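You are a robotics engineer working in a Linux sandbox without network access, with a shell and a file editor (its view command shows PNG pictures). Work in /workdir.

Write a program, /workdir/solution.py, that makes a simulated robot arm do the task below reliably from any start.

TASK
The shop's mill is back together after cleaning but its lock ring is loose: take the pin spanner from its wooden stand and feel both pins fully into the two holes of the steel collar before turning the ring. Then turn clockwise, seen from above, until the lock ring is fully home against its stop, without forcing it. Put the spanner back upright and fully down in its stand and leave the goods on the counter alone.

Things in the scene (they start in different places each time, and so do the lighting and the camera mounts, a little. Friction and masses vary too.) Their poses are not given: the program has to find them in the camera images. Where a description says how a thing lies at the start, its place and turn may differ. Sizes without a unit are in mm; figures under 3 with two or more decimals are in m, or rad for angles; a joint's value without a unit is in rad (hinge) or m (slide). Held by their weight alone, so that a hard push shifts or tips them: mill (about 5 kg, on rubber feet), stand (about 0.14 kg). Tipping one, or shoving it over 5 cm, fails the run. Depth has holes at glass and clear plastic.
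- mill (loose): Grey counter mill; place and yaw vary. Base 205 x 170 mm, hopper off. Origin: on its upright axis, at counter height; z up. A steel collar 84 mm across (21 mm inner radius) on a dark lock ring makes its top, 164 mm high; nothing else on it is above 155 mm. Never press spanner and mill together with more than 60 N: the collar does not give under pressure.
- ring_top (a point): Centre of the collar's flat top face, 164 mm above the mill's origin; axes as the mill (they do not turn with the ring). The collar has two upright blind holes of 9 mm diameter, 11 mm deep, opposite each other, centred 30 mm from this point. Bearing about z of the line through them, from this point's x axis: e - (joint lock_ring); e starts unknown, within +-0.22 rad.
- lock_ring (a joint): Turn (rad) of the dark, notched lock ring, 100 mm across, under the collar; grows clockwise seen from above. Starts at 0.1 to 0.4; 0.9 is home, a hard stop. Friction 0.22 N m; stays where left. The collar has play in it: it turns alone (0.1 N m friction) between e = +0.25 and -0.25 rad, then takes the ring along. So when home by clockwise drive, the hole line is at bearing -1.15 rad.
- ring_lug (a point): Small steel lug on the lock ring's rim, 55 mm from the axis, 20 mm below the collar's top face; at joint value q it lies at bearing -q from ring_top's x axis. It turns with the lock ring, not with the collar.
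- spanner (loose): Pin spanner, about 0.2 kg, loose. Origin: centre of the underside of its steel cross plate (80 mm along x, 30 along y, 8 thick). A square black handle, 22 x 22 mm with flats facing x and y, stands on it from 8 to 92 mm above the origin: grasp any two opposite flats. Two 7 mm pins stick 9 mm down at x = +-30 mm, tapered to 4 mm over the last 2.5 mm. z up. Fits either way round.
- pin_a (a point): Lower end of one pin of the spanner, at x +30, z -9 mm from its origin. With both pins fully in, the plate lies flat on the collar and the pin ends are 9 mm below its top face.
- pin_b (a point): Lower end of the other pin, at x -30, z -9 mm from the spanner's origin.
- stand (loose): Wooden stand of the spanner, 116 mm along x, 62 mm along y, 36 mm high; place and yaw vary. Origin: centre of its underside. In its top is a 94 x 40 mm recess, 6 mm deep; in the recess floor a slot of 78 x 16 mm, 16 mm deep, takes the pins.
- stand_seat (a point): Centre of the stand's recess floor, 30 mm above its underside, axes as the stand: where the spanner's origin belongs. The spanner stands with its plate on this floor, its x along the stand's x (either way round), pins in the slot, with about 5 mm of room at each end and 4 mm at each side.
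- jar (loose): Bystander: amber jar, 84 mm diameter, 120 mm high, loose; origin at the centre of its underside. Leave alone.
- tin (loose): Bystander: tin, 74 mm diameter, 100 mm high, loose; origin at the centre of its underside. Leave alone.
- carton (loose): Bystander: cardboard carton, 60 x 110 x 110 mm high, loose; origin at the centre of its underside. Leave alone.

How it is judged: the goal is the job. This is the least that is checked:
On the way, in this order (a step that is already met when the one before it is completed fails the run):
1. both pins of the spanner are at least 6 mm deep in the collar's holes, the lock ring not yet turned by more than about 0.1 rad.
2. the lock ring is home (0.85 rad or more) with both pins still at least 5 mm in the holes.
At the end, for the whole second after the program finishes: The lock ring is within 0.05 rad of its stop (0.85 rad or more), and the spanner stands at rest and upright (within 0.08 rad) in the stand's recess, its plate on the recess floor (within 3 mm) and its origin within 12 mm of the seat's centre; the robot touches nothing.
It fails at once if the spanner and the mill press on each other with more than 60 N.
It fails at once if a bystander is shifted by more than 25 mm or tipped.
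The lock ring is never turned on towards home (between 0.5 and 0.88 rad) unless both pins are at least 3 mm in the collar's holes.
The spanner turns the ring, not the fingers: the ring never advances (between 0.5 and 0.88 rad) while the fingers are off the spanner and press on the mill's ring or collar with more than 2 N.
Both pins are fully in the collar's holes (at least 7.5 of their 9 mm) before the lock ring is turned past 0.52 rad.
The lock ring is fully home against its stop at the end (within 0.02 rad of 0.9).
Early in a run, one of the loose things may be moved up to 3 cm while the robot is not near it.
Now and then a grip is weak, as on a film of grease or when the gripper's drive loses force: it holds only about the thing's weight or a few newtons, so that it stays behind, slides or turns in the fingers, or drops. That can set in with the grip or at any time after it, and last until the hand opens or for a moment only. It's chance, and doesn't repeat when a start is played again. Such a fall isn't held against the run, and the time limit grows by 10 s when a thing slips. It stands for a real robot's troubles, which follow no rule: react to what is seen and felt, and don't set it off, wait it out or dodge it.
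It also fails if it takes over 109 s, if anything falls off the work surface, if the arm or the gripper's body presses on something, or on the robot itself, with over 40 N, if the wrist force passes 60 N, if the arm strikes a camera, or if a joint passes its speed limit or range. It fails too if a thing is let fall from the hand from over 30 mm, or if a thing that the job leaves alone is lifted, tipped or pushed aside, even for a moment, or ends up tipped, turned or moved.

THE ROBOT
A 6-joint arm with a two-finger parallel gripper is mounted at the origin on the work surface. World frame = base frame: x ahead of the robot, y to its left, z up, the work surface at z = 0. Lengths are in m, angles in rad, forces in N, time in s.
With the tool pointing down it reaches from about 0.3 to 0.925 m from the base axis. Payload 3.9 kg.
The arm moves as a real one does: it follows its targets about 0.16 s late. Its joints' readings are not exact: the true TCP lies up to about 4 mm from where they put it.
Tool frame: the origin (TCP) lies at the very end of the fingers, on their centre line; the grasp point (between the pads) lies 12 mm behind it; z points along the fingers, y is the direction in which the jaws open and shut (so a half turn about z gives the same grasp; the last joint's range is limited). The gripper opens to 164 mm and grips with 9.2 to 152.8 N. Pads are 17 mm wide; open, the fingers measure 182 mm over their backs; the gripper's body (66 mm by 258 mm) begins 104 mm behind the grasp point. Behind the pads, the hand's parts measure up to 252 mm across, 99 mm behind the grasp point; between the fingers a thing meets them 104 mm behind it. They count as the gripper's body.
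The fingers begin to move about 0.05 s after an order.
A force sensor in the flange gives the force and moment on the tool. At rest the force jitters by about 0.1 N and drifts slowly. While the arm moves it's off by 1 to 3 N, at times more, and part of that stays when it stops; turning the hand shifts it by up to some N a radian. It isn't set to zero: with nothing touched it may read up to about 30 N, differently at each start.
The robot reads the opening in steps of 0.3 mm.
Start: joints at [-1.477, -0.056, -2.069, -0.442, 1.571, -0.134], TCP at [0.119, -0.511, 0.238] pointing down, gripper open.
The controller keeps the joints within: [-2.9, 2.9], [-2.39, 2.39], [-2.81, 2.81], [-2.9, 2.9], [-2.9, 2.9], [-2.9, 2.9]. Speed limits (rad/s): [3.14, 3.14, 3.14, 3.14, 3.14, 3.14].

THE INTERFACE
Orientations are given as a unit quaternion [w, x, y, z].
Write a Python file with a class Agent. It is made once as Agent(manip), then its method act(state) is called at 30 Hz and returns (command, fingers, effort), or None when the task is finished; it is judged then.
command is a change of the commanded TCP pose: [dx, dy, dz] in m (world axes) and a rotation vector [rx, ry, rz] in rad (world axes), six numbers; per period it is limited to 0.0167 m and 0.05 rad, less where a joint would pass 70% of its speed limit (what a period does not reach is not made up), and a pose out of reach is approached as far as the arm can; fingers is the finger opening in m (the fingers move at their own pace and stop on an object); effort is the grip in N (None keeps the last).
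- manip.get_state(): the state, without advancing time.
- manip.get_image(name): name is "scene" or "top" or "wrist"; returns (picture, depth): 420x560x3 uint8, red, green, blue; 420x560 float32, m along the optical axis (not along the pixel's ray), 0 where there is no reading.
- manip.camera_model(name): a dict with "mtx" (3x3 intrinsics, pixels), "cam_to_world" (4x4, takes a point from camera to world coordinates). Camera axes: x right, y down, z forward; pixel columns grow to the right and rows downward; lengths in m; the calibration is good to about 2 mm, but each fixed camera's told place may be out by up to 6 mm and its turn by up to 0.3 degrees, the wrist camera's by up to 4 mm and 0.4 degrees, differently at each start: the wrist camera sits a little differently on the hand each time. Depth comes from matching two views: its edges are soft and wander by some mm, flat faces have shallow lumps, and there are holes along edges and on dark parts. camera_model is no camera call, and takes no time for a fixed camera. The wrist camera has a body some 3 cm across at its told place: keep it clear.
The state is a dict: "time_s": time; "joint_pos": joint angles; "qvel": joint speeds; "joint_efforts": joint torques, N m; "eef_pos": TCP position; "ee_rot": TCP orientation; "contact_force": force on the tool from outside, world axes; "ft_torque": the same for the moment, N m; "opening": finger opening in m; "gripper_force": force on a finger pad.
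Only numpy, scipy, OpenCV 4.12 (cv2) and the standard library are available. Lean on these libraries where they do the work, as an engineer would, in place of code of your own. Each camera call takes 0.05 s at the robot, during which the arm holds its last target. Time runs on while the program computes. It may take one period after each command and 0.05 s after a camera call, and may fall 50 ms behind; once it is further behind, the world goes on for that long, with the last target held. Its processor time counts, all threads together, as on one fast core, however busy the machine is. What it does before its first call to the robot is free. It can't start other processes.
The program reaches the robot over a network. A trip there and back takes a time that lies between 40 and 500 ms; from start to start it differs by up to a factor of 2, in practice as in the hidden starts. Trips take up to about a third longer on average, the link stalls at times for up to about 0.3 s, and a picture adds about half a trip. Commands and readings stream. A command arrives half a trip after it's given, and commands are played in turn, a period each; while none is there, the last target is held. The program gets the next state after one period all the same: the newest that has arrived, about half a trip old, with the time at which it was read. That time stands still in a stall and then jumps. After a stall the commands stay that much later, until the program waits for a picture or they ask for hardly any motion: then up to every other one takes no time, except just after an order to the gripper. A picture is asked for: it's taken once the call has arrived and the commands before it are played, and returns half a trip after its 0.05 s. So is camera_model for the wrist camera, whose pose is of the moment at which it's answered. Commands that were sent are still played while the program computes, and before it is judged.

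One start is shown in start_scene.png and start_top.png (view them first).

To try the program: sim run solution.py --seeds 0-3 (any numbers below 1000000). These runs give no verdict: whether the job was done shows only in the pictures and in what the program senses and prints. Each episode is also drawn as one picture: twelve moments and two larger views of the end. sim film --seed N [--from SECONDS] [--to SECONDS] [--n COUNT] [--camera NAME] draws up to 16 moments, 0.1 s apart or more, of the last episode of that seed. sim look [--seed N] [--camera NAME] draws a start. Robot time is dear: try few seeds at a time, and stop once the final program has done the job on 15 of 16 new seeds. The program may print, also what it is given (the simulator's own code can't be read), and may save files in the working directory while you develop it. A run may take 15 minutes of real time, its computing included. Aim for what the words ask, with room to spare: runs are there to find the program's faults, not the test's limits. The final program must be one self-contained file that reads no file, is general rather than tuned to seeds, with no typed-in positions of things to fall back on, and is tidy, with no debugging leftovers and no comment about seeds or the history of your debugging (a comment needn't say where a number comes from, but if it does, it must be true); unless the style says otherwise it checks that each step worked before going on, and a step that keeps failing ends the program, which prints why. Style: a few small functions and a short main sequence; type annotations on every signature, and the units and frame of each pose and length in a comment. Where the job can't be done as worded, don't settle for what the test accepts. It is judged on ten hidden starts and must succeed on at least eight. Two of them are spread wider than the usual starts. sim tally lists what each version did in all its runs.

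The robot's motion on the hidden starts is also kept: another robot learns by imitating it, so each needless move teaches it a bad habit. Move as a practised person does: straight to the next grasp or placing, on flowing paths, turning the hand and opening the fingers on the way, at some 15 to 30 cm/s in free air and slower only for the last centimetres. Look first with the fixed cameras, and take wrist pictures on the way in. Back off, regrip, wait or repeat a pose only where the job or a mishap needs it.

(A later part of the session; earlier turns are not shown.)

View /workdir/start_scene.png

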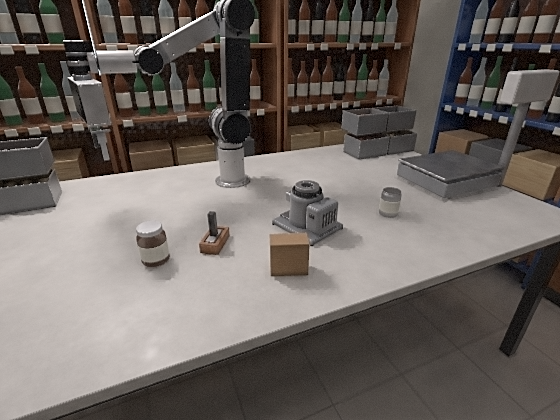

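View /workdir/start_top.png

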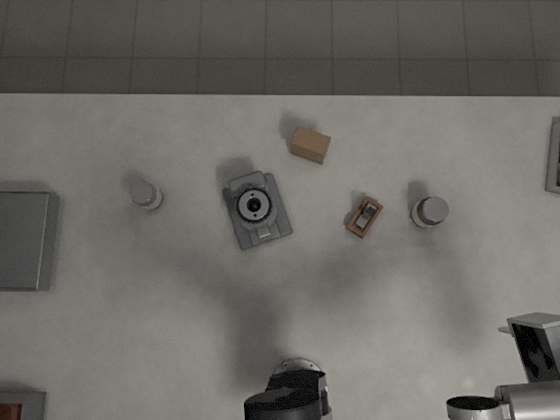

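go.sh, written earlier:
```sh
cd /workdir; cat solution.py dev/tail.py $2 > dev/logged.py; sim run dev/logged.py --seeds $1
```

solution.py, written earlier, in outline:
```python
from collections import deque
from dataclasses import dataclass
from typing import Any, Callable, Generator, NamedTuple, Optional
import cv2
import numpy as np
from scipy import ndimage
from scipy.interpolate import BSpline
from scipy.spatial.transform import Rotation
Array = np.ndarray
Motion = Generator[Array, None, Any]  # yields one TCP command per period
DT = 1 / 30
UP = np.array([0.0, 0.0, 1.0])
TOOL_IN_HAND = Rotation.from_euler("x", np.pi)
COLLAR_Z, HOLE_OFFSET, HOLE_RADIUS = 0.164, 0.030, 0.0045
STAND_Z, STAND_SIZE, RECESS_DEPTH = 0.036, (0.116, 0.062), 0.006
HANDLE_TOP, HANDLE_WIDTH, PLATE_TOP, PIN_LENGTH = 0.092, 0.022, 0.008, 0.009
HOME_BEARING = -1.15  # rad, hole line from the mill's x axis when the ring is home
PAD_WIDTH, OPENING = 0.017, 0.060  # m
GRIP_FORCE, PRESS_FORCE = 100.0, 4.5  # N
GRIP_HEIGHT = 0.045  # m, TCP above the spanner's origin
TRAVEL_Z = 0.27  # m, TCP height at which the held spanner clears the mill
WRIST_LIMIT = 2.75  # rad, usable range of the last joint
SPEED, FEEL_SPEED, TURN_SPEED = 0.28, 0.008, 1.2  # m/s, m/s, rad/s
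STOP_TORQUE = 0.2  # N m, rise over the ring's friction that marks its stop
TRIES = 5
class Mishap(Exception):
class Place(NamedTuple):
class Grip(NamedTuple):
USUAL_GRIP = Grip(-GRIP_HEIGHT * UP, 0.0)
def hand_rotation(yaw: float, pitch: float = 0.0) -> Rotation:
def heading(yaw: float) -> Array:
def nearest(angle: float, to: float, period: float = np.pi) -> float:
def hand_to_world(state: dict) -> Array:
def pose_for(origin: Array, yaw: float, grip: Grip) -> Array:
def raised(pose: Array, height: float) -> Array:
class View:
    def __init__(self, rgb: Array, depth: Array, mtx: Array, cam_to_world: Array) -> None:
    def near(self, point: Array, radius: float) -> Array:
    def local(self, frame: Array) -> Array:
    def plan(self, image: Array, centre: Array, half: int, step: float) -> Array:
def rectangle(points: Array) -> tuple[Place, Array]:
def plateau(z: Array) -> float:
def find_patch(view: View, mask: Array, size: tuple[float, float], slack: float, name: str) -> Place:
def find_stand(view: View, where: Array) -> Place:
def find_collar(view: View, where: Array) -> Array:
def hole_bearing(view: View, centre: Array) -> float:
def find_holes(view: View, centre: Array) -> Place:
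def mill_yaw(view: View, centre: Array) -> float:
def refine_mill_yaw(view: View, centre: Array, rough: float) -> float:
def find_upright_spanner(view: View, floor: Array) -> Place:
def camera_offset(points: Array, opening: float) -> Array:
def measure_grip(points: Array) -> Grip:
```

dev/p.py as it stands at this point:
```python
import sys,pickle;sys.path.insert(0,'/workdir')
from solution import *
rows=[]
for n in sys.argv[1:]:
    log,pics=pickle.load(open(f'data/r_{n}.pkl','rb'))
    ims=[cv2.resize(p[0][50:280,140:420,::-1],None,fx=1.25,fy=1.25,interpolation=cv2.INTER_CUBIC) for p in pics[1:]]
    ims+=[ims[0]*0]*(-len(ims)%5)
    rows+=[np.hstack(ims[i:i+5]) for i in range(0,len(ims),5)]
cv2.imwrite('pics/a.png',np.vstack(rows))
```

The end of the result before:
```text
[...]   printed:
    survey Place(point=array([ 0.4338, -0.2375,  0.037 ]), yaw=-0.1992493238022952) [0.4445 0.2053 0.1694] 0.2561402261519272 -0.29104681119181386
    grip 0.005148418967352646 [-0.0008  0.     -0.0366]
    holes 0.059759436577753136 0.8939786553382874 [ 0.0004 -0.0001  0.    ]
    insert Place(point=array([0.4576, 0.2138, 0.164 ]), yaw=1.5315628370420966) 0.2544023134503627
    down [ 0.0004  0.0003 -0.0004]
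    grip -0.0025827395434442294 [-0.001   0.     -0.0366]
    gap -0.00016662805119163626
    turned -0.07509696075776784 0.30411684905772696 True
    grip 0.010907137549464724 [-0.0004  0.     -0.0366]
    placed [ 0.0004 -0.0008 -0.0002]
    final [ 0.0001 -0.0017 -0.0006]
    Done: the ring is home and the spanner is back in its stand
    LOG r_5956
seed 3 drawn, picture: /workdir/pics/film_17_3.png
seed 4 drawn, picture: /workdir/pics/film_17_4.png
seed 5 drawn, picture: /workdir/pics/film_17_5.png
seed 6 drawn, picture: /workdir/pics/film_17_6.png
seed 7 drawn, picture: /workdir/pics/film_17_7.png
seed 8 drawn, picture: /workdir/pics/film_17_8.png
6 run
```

```bash
cd /workdir; cat > dev/g.py <<'E'
import sys,pickle;sys.path.insert(0,'/workdir')
from solution import *
rows=[]
for n in sys.argv[1:]:
    log,pics=pickle.load(open(f'data/r_{n}.pkl','rb'))
    t=np.array([l[0]['time_s'] for l in log]);P=np.array([l[0]['eef_pos'] for l in log]);T=np.array([l[0]['ft_torque'][2] for l in log]);F=np.array([l[0]['contact_force'] for l in log])
    k=np.r_[True,np.diff(t)>0];t,P,T,F=t[k],P[k],T[k],F[k];q=np.array([l[0]['qvel'][5] for l in log])[k];O=np.array([l[0]['opening'] for l in log])[k]
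    v=np.linalg.norm(np.gradient(P,t,axis=0),axis=1);im=np.full((260,1500,3),255,'u1');sx=1480/max(27,t[-1])
    for y,c in((v*600,(0,0,0)),((T-T[0])*180,(0,0,255)),((F[:,2]-F[0,2])*6,(0,160,0)),(abs(q)*100,(255,0,0)),(P[:,2]*700,(200,200,0)),(O*1000,(200,0,200))):
        cv2.polylines(im,[np.c_[t*sx,230-y].astype('i4')],0,c)
    for s in range(0,int(t[-1])+1,2):cv2.putText(im,str(s),(int(s*sx),255),0,.4,(0,0,0))
    cv2.line(im,(0,230),(1500,230),(180,180,180));cv2.line(im,(0,50),(1500,50),(180,180,255));rows.append(im)
cv2.imwrite('pics/a.png',np.vstack(rows))
E
python3 dev/g.py ada0 d1a2 9c8c 5956
```

View /workdir/pics/a.png

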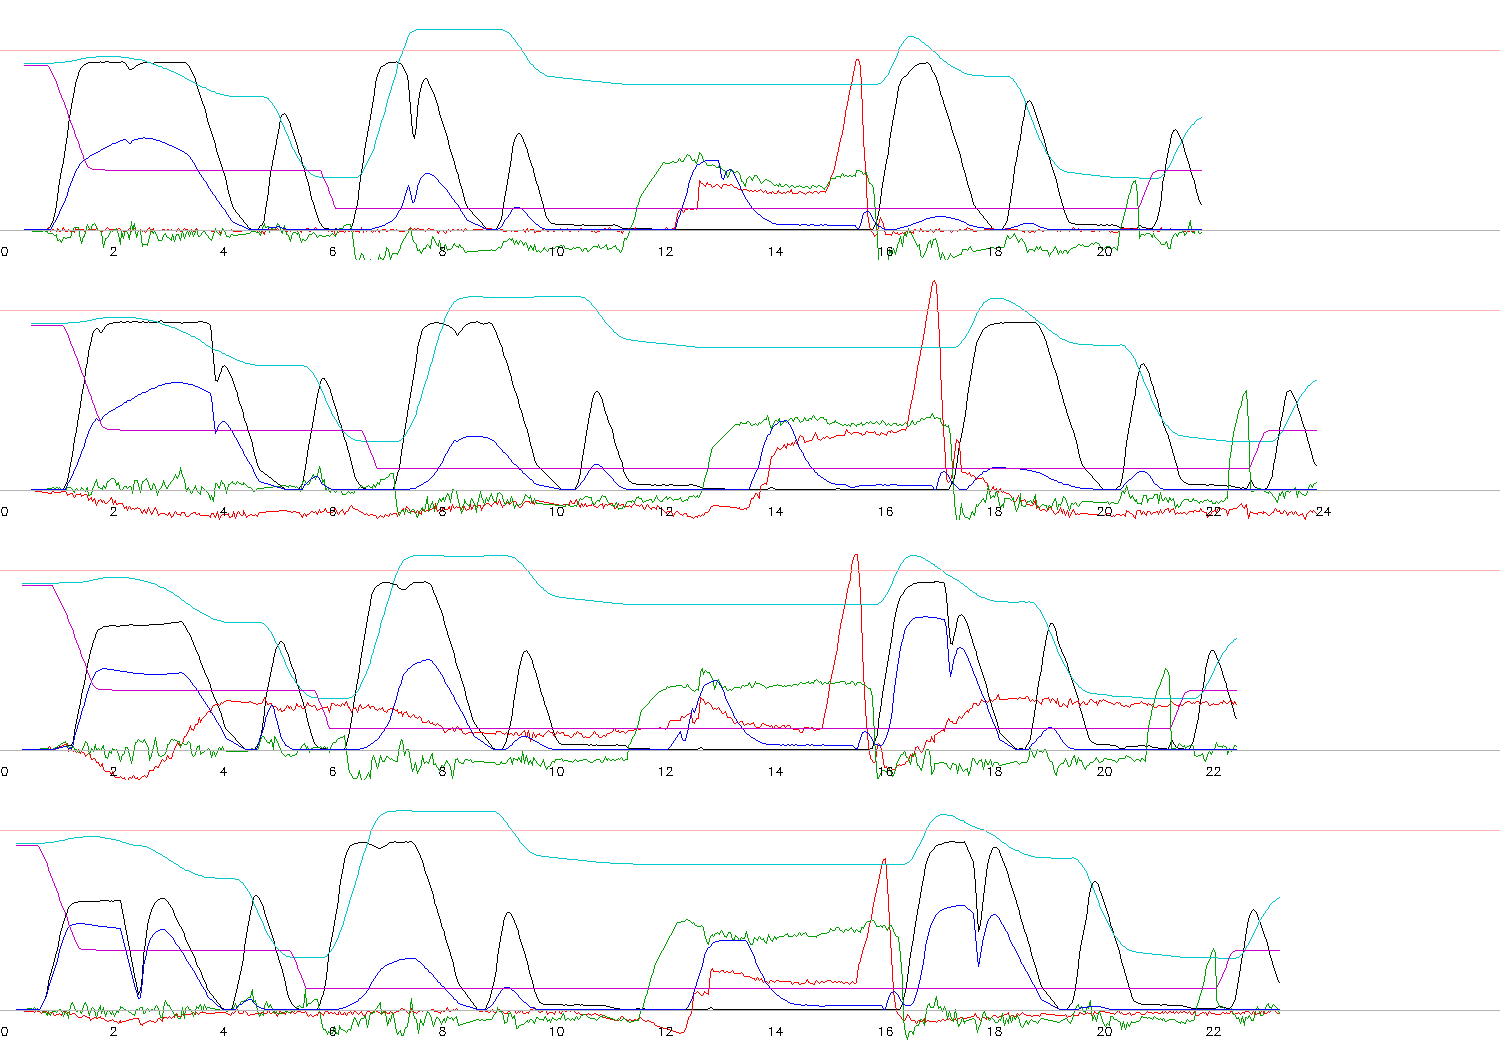

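```bash
cd /workdir; cat > dev/drop0.py <<'E'

_A2 = Agent
import random as _r
class Agent(_A2):
    def act(s, st):
        if not hasattr(s, 'n'): s.n = 0; s.at = _r.SystemRandom().choice([16, 24, 32, 40, 48, 56]); s.after = 0
        if s.robot.holding and s.n < s.at: s.n += 1
        if s.n >= s.at:
            s.after += 1
            if s.after == 1: print('DROP at', s.at, s.robot.pose)
            if s.after < 15:
                r = super().act(st) if s.after < 10 else (np.zeros(6), 0, 0)
                return r[0], .03, 100.
            if s.after < 60: return np.zeros(6), .03, 100.
            return None
        return super().act(st)
E
bash dev/go.sh 3-8 dev/drop0.py | grep -v '^    [sgh]'; python3 - <<'E'
import cv2,glob,numpy as np,os
fs=sorted(glob.glob('/workdir/pics/film_*'),key=os.path.getmtime)[-6:]
o=[cv2.resize(np.hstack([cv2.imread(f)[450:675,900:],cv2.imread(f)[780:1005,700:1100]]),None,fx=1.3,fy=1.3) for f in sorted(fs)]
cv2.imwrite('/workdir/pics/a.png',np.vstack([np.hstack(o[i:i+2]) for i in(0,2,4)]))
E
```

View /workdir/pics/a.png

```text
seed 3: ran (10.45 s, 0.2 s of it while the program computed)
  peaks (forces smoothed over 0.04 s; joint_speed as a share of its limit): {'wrist_N': 4.24, 'joint_speed': 0.29}
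  printed:
    DROP at 24 [ 0.5468  0.0851  0.2365 -1.9821  0.    ]
seed 4: ran (10.35 s, 0.07 s of it while the program computed)
  peaks (forces smoothed over 0.04 s; joint_speed as a share of its limit): {'wrist_N': 4.42, 'joint_speed': 0.27}
  printed:
    DROP at 32 [ 0.5123 -0.1621  0.2767  1.0764  0.    ]
seed 5: ran (14.59 s, 0.15 s of it while the program computed)
  peaks (forces smoothed over 0.04 s; joint_speed as a share of its limit): {'wrist_N': 4.25, 'joint_speed': 0.36}
  printed:
    At 7.6 s: the spanner slipped out of the fingers
    DROP at 40 [ 0.3956  0.1956  0.1669 -2.1699  0.    ]
seed 6: ran (9.92 s, 0.05 s of it while the program computed)
  peaks (forces smoothed over 0.04 s; joint_speed as a share of its limit): {'wrist_N': 4.21, 'joint_speed': 0.3}
  printed:
    DROP at 24 [ 0.4793 -0.1681  0.2339  1.2929  0.    ]
seed 7: ran (9.88 s)
  peaks (forces smoothed over 0.04 s; joint_speed as a share of its limit): {'wrist_N': 4.39, 'joint_speed': 0.28}
  printed:
    DROP at 16 [0.5416 0.1384 0.1608 1.9245 0.    ]
seed 8: ran (10.59 s)
  peaks (forces smoothed over 0.04 s; joint_speed as a share of its limit): {'wrist_N': 3.71, 'joint_speed': 0.32}
  printed:
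    DROP at 48 [ 0.4379 -0.0028  0.2844  1.4645  0.    ]
seed 3 drawn, picture: /workdir/pics/film_23_3.png
seed 4 drawn, picture: /workdir/pics/film_23_4.png
seed 5 drawn, picture: /workdir/pics/film_23_5.png
seed 6 drawn, picture: /workdir/pics/film_23_6.png
seed 7 drawn, picture: /workdir/pics/film_23_7.png
seed 8 drawn, picture: /workdir/pics/film_23_8.png
6 run
```

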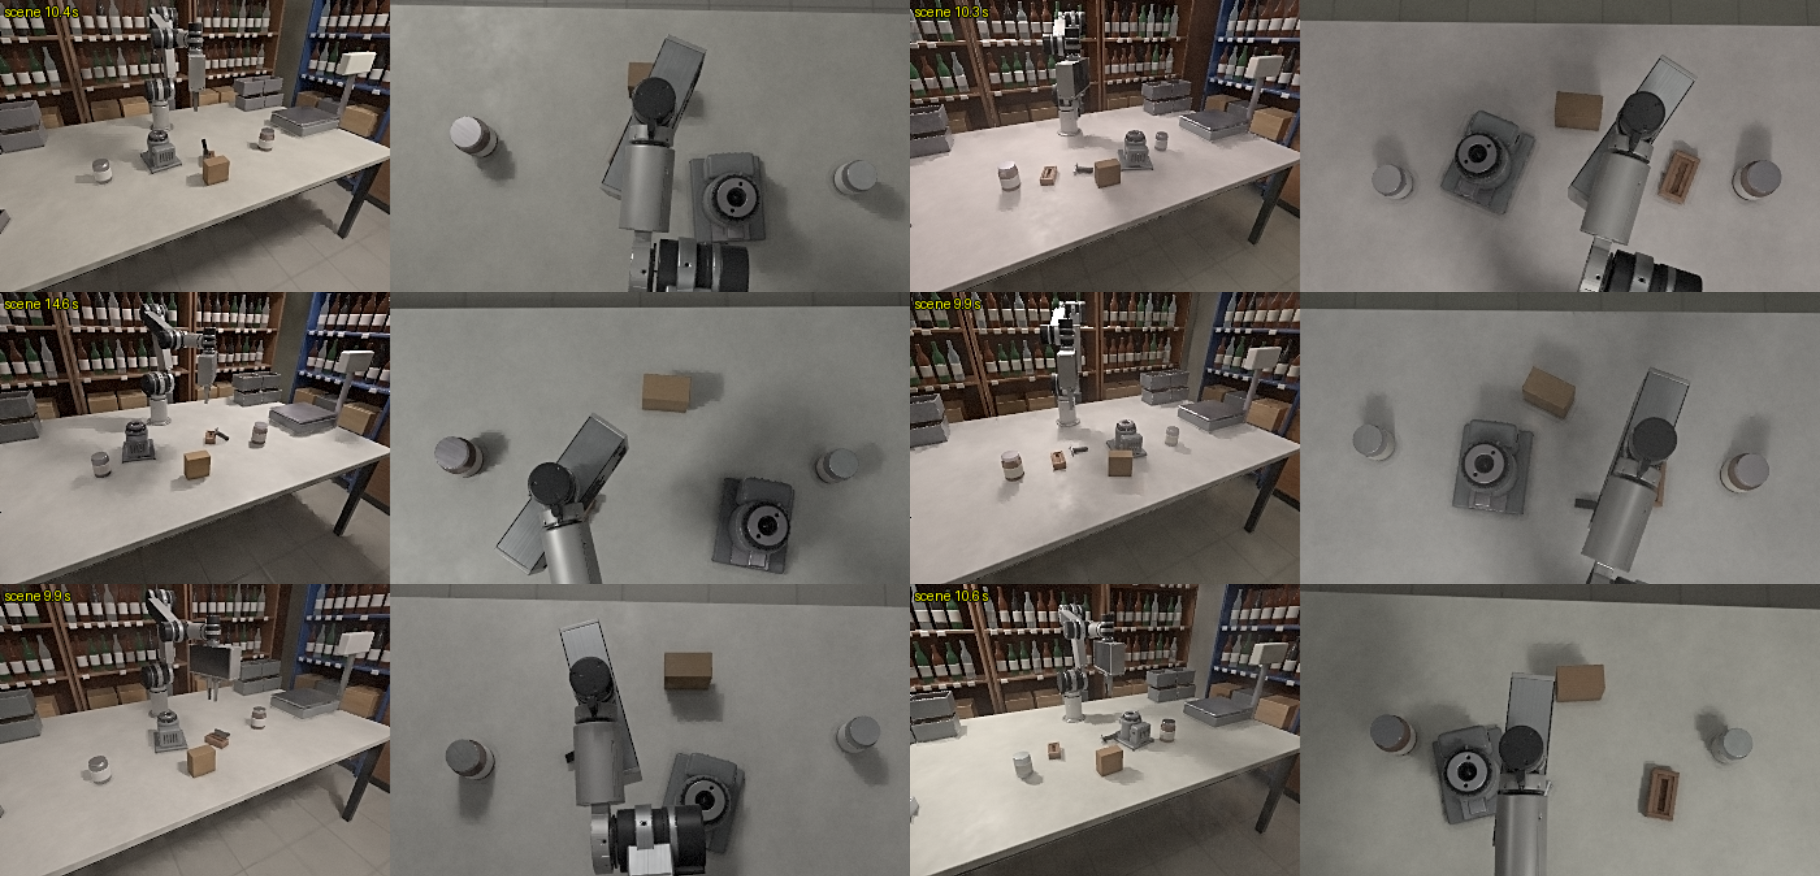

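```bash
cd /workdir; cp solution.py dev/v2_solution.py; cat > dev/t2.py <<'E'
import sys,glob,pickle,time,io,contextlib;sys.path.insert(0,'/workdir/dev')
from v2_solution import *
from scipy.optimize import least_squares
np.set_printoptions(precision=2,suppress=True,linewidth=200)
BOXES=np.array([[[0,0,.004],[.04,.015,.004]],[[0,0,.05],[.011,.011,.042]]])
def dist(p,v):
    q=np.abs(((p-v[:3])@Rotation.from_rotvec(v[3:]).as_matrix())[:,None]-BOXES[:,0])-BOXES[:,1]
    return np.linalg.norm(np.maximum(q,0),axis=2)+np.minimum(q.max(axis=2),0)
def fit(p,v):
    p=p[::1+len(p)//600]
    for f in(.003,.001):
        v=least_squares(lambda v:dist(p,v).min(1),v,loss='arctan',f_scale=f,x_scale=[.01]*3+[.2]*3,max_nfev=12,xtol=1e-4).x
    d=dist(p,v);return v,(abs(d)<.0015).sum(0),len(p)
for n in 'ada0 27ed d1a2 9c8c ee2d 5956'.split():
    log,pics=pickle.load(open(f'data/r_{n}.pkl','rb'))
    for i in(1,2,3,4,5):
        v=View(*pics[i][:4]);P=v.local(v.cam_to_world@np.linalg.inv(pics[i][5]))
        if i in(2,3,4):
            with contextlib.redirect_stdout(io.StringIO()):g=measure_grip(P)
            x,y,z=P.T;p=P[(abs(P)<[.09,.045,.1]).all(1)&((abs(y)<.009)|(z<-.008)|(abs(x)>.016))]
            t=time.process_time();r,c,m=fit(p,np.r_[0,0,-.045,0,0,np.pi/2]);t=time.process_time()-t
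            print(n,i,(r[:3]-g.origin)*1e3,Rotation.from_rotvec(r[3:]).as_euler('zyx')*1e3-[1570.8,0,0],c,m,'%.3f'%t)
        else:
            s=find_stand(v,v.height<1);u=find_upright_spanner(v,s.point)
            p=v.points[v.near(u.point,.06)&~v.wood&(v.height>.006)]
            t=time.process_time();r,c,m=fit(p,np.r_[u.point,0,0,s.yaw]);t=time.process_time()-t
            print(n,i,'   free',(r[:3]-u.point)*1e3,Rotation.from_rotvec(r[3:]).as_euler('zyx')*1e3-[u.yaw*1e3,0,0],c,m,'%.3f'%t)
E
python3 dev/t2.py
```

```text
ada0 1    free [-1.21  2.55 -0.15] [-8.72 28.5  31.79] [11  7] 597 0.125
ada0 2 [-0.47 -0.85 -0.11] [37.44  5.09 -1.78] [238 245] 554 0.051
ada0 3 [-0.05  0.1  -0.23] [ 5.21  0.25 -8.93] [124 105] 572 0.158
ada0 4 [ 0.06 -0.27 -0.21] [47.38 -3.53 -3.35] [223 246] 548 0.083
ada0 5    free [3.16 1.7  0.08] [137.07 -22.24  55.6 ] [14  5] 598 0.149
27ed 1    free [-2.45 -0.76  0.43] [ -1.31  21.62 -24.18] [10  8] 600 0.116
27ed 2 [ 0.14 -0.98 -0.06] [-43.22  -4.74   3.93] [213 246] 597 0.129
27ed 3 [ 0.21  0.28 -0.32] [-6.9  -4.07  6.12] [114  84] 588 0.172
27ed 4 [ 0.22  0.08 -0.19] [-54.54  -6.     4.25] [197 212] 525 0.129
27ed 5    free [ 1.74 -1.87  0.05] [33.42 -0.14  4.6 ] [12 10] 597 0.130
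d1a2 1    free [ 1.57  0.62 -0.03] [-24.39 -22.68  15.96] [9 8] 600 0.128
d1a2 2 [-0.46 -0.96 -0.11] [13.22  7.99 -9.55] [220 201] 524 0.111
d1a2 3 [ 0.15 -0.99 -0.23] [20.03 -0.84 -8.56] [125  89] 565 0.114
d1a2 4 [ 0.09  0.02 -0.15] [35.99 -0.07 -2.14] [228 209] 521 0.094
d1a2 5    free [ 0.49  0.56 -0.45] [44.64 27.72 -1.4 ] [12  7] 596 0.099
9c8c 1    free [-1.72 -2.22 -0.26] [-8.82 42.84 -7.62] [10  4] 596 0.097
9c8c 2 [-0.17  2.16  0.01] [24.12 -2.32  1.95] [228 237] 545 0.111
9c8c 3 [-0.09  0.64  0.05] [17.05  2.82 10.51] [116  89] 594 0.176
9c8c 4 [ 0.08 -0.46 -0.03] [52.46 -3.61  6.61] [215 232] 530 0.080
9c8c 5    free [-0.46 -1.3  -0.58] [-37.92  20.78 -16.45] [11 10] 598 0.098
ee2d 1    free [ 2.68 -2.18  0.31] [269.92 -18.98 -45.7 ] [11  5] 599 0.080
ee2d 2 [ 0.02  0.7  -0.13] [35.64 -1.34 -3.07] [216 235] 552 0.064
ee2d 3 [-0.05  2.   -0.18] [-12.41  -0.52  -7.44] [123  95] 598 0.111
ee2d 4 [-0.04  1.45 -0.24] [25.4  -2.55  1.69] [219 218] 540 0.079
ee2d 5    free [ 0.59 -1.07  0.19] [18.25 21.82  2.43] [12  9] 594 0.067
5956 1    free [ 6.06 -2.48  1.1 ] [ 46.27 -20.27 -26.83] [12  8] 599 0.080
5956 2 [-0.29 -1.92 -0.29] [-2.25  4.84 -2.07] [209 244] 551 0.078
5956 3 [-0.01  0.3  -0.27] [10.24 -0.39  1.28] [122 105] 572 0.095
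5956 4 [-0.88 -1.51 -0.09] [12.63 12.88  3.15] [232 243] 565 0.077
5956 5    free [ 2.03 -0.96  0.57] [41.63  4.12 13.36] [13  9] 597 0.067
```

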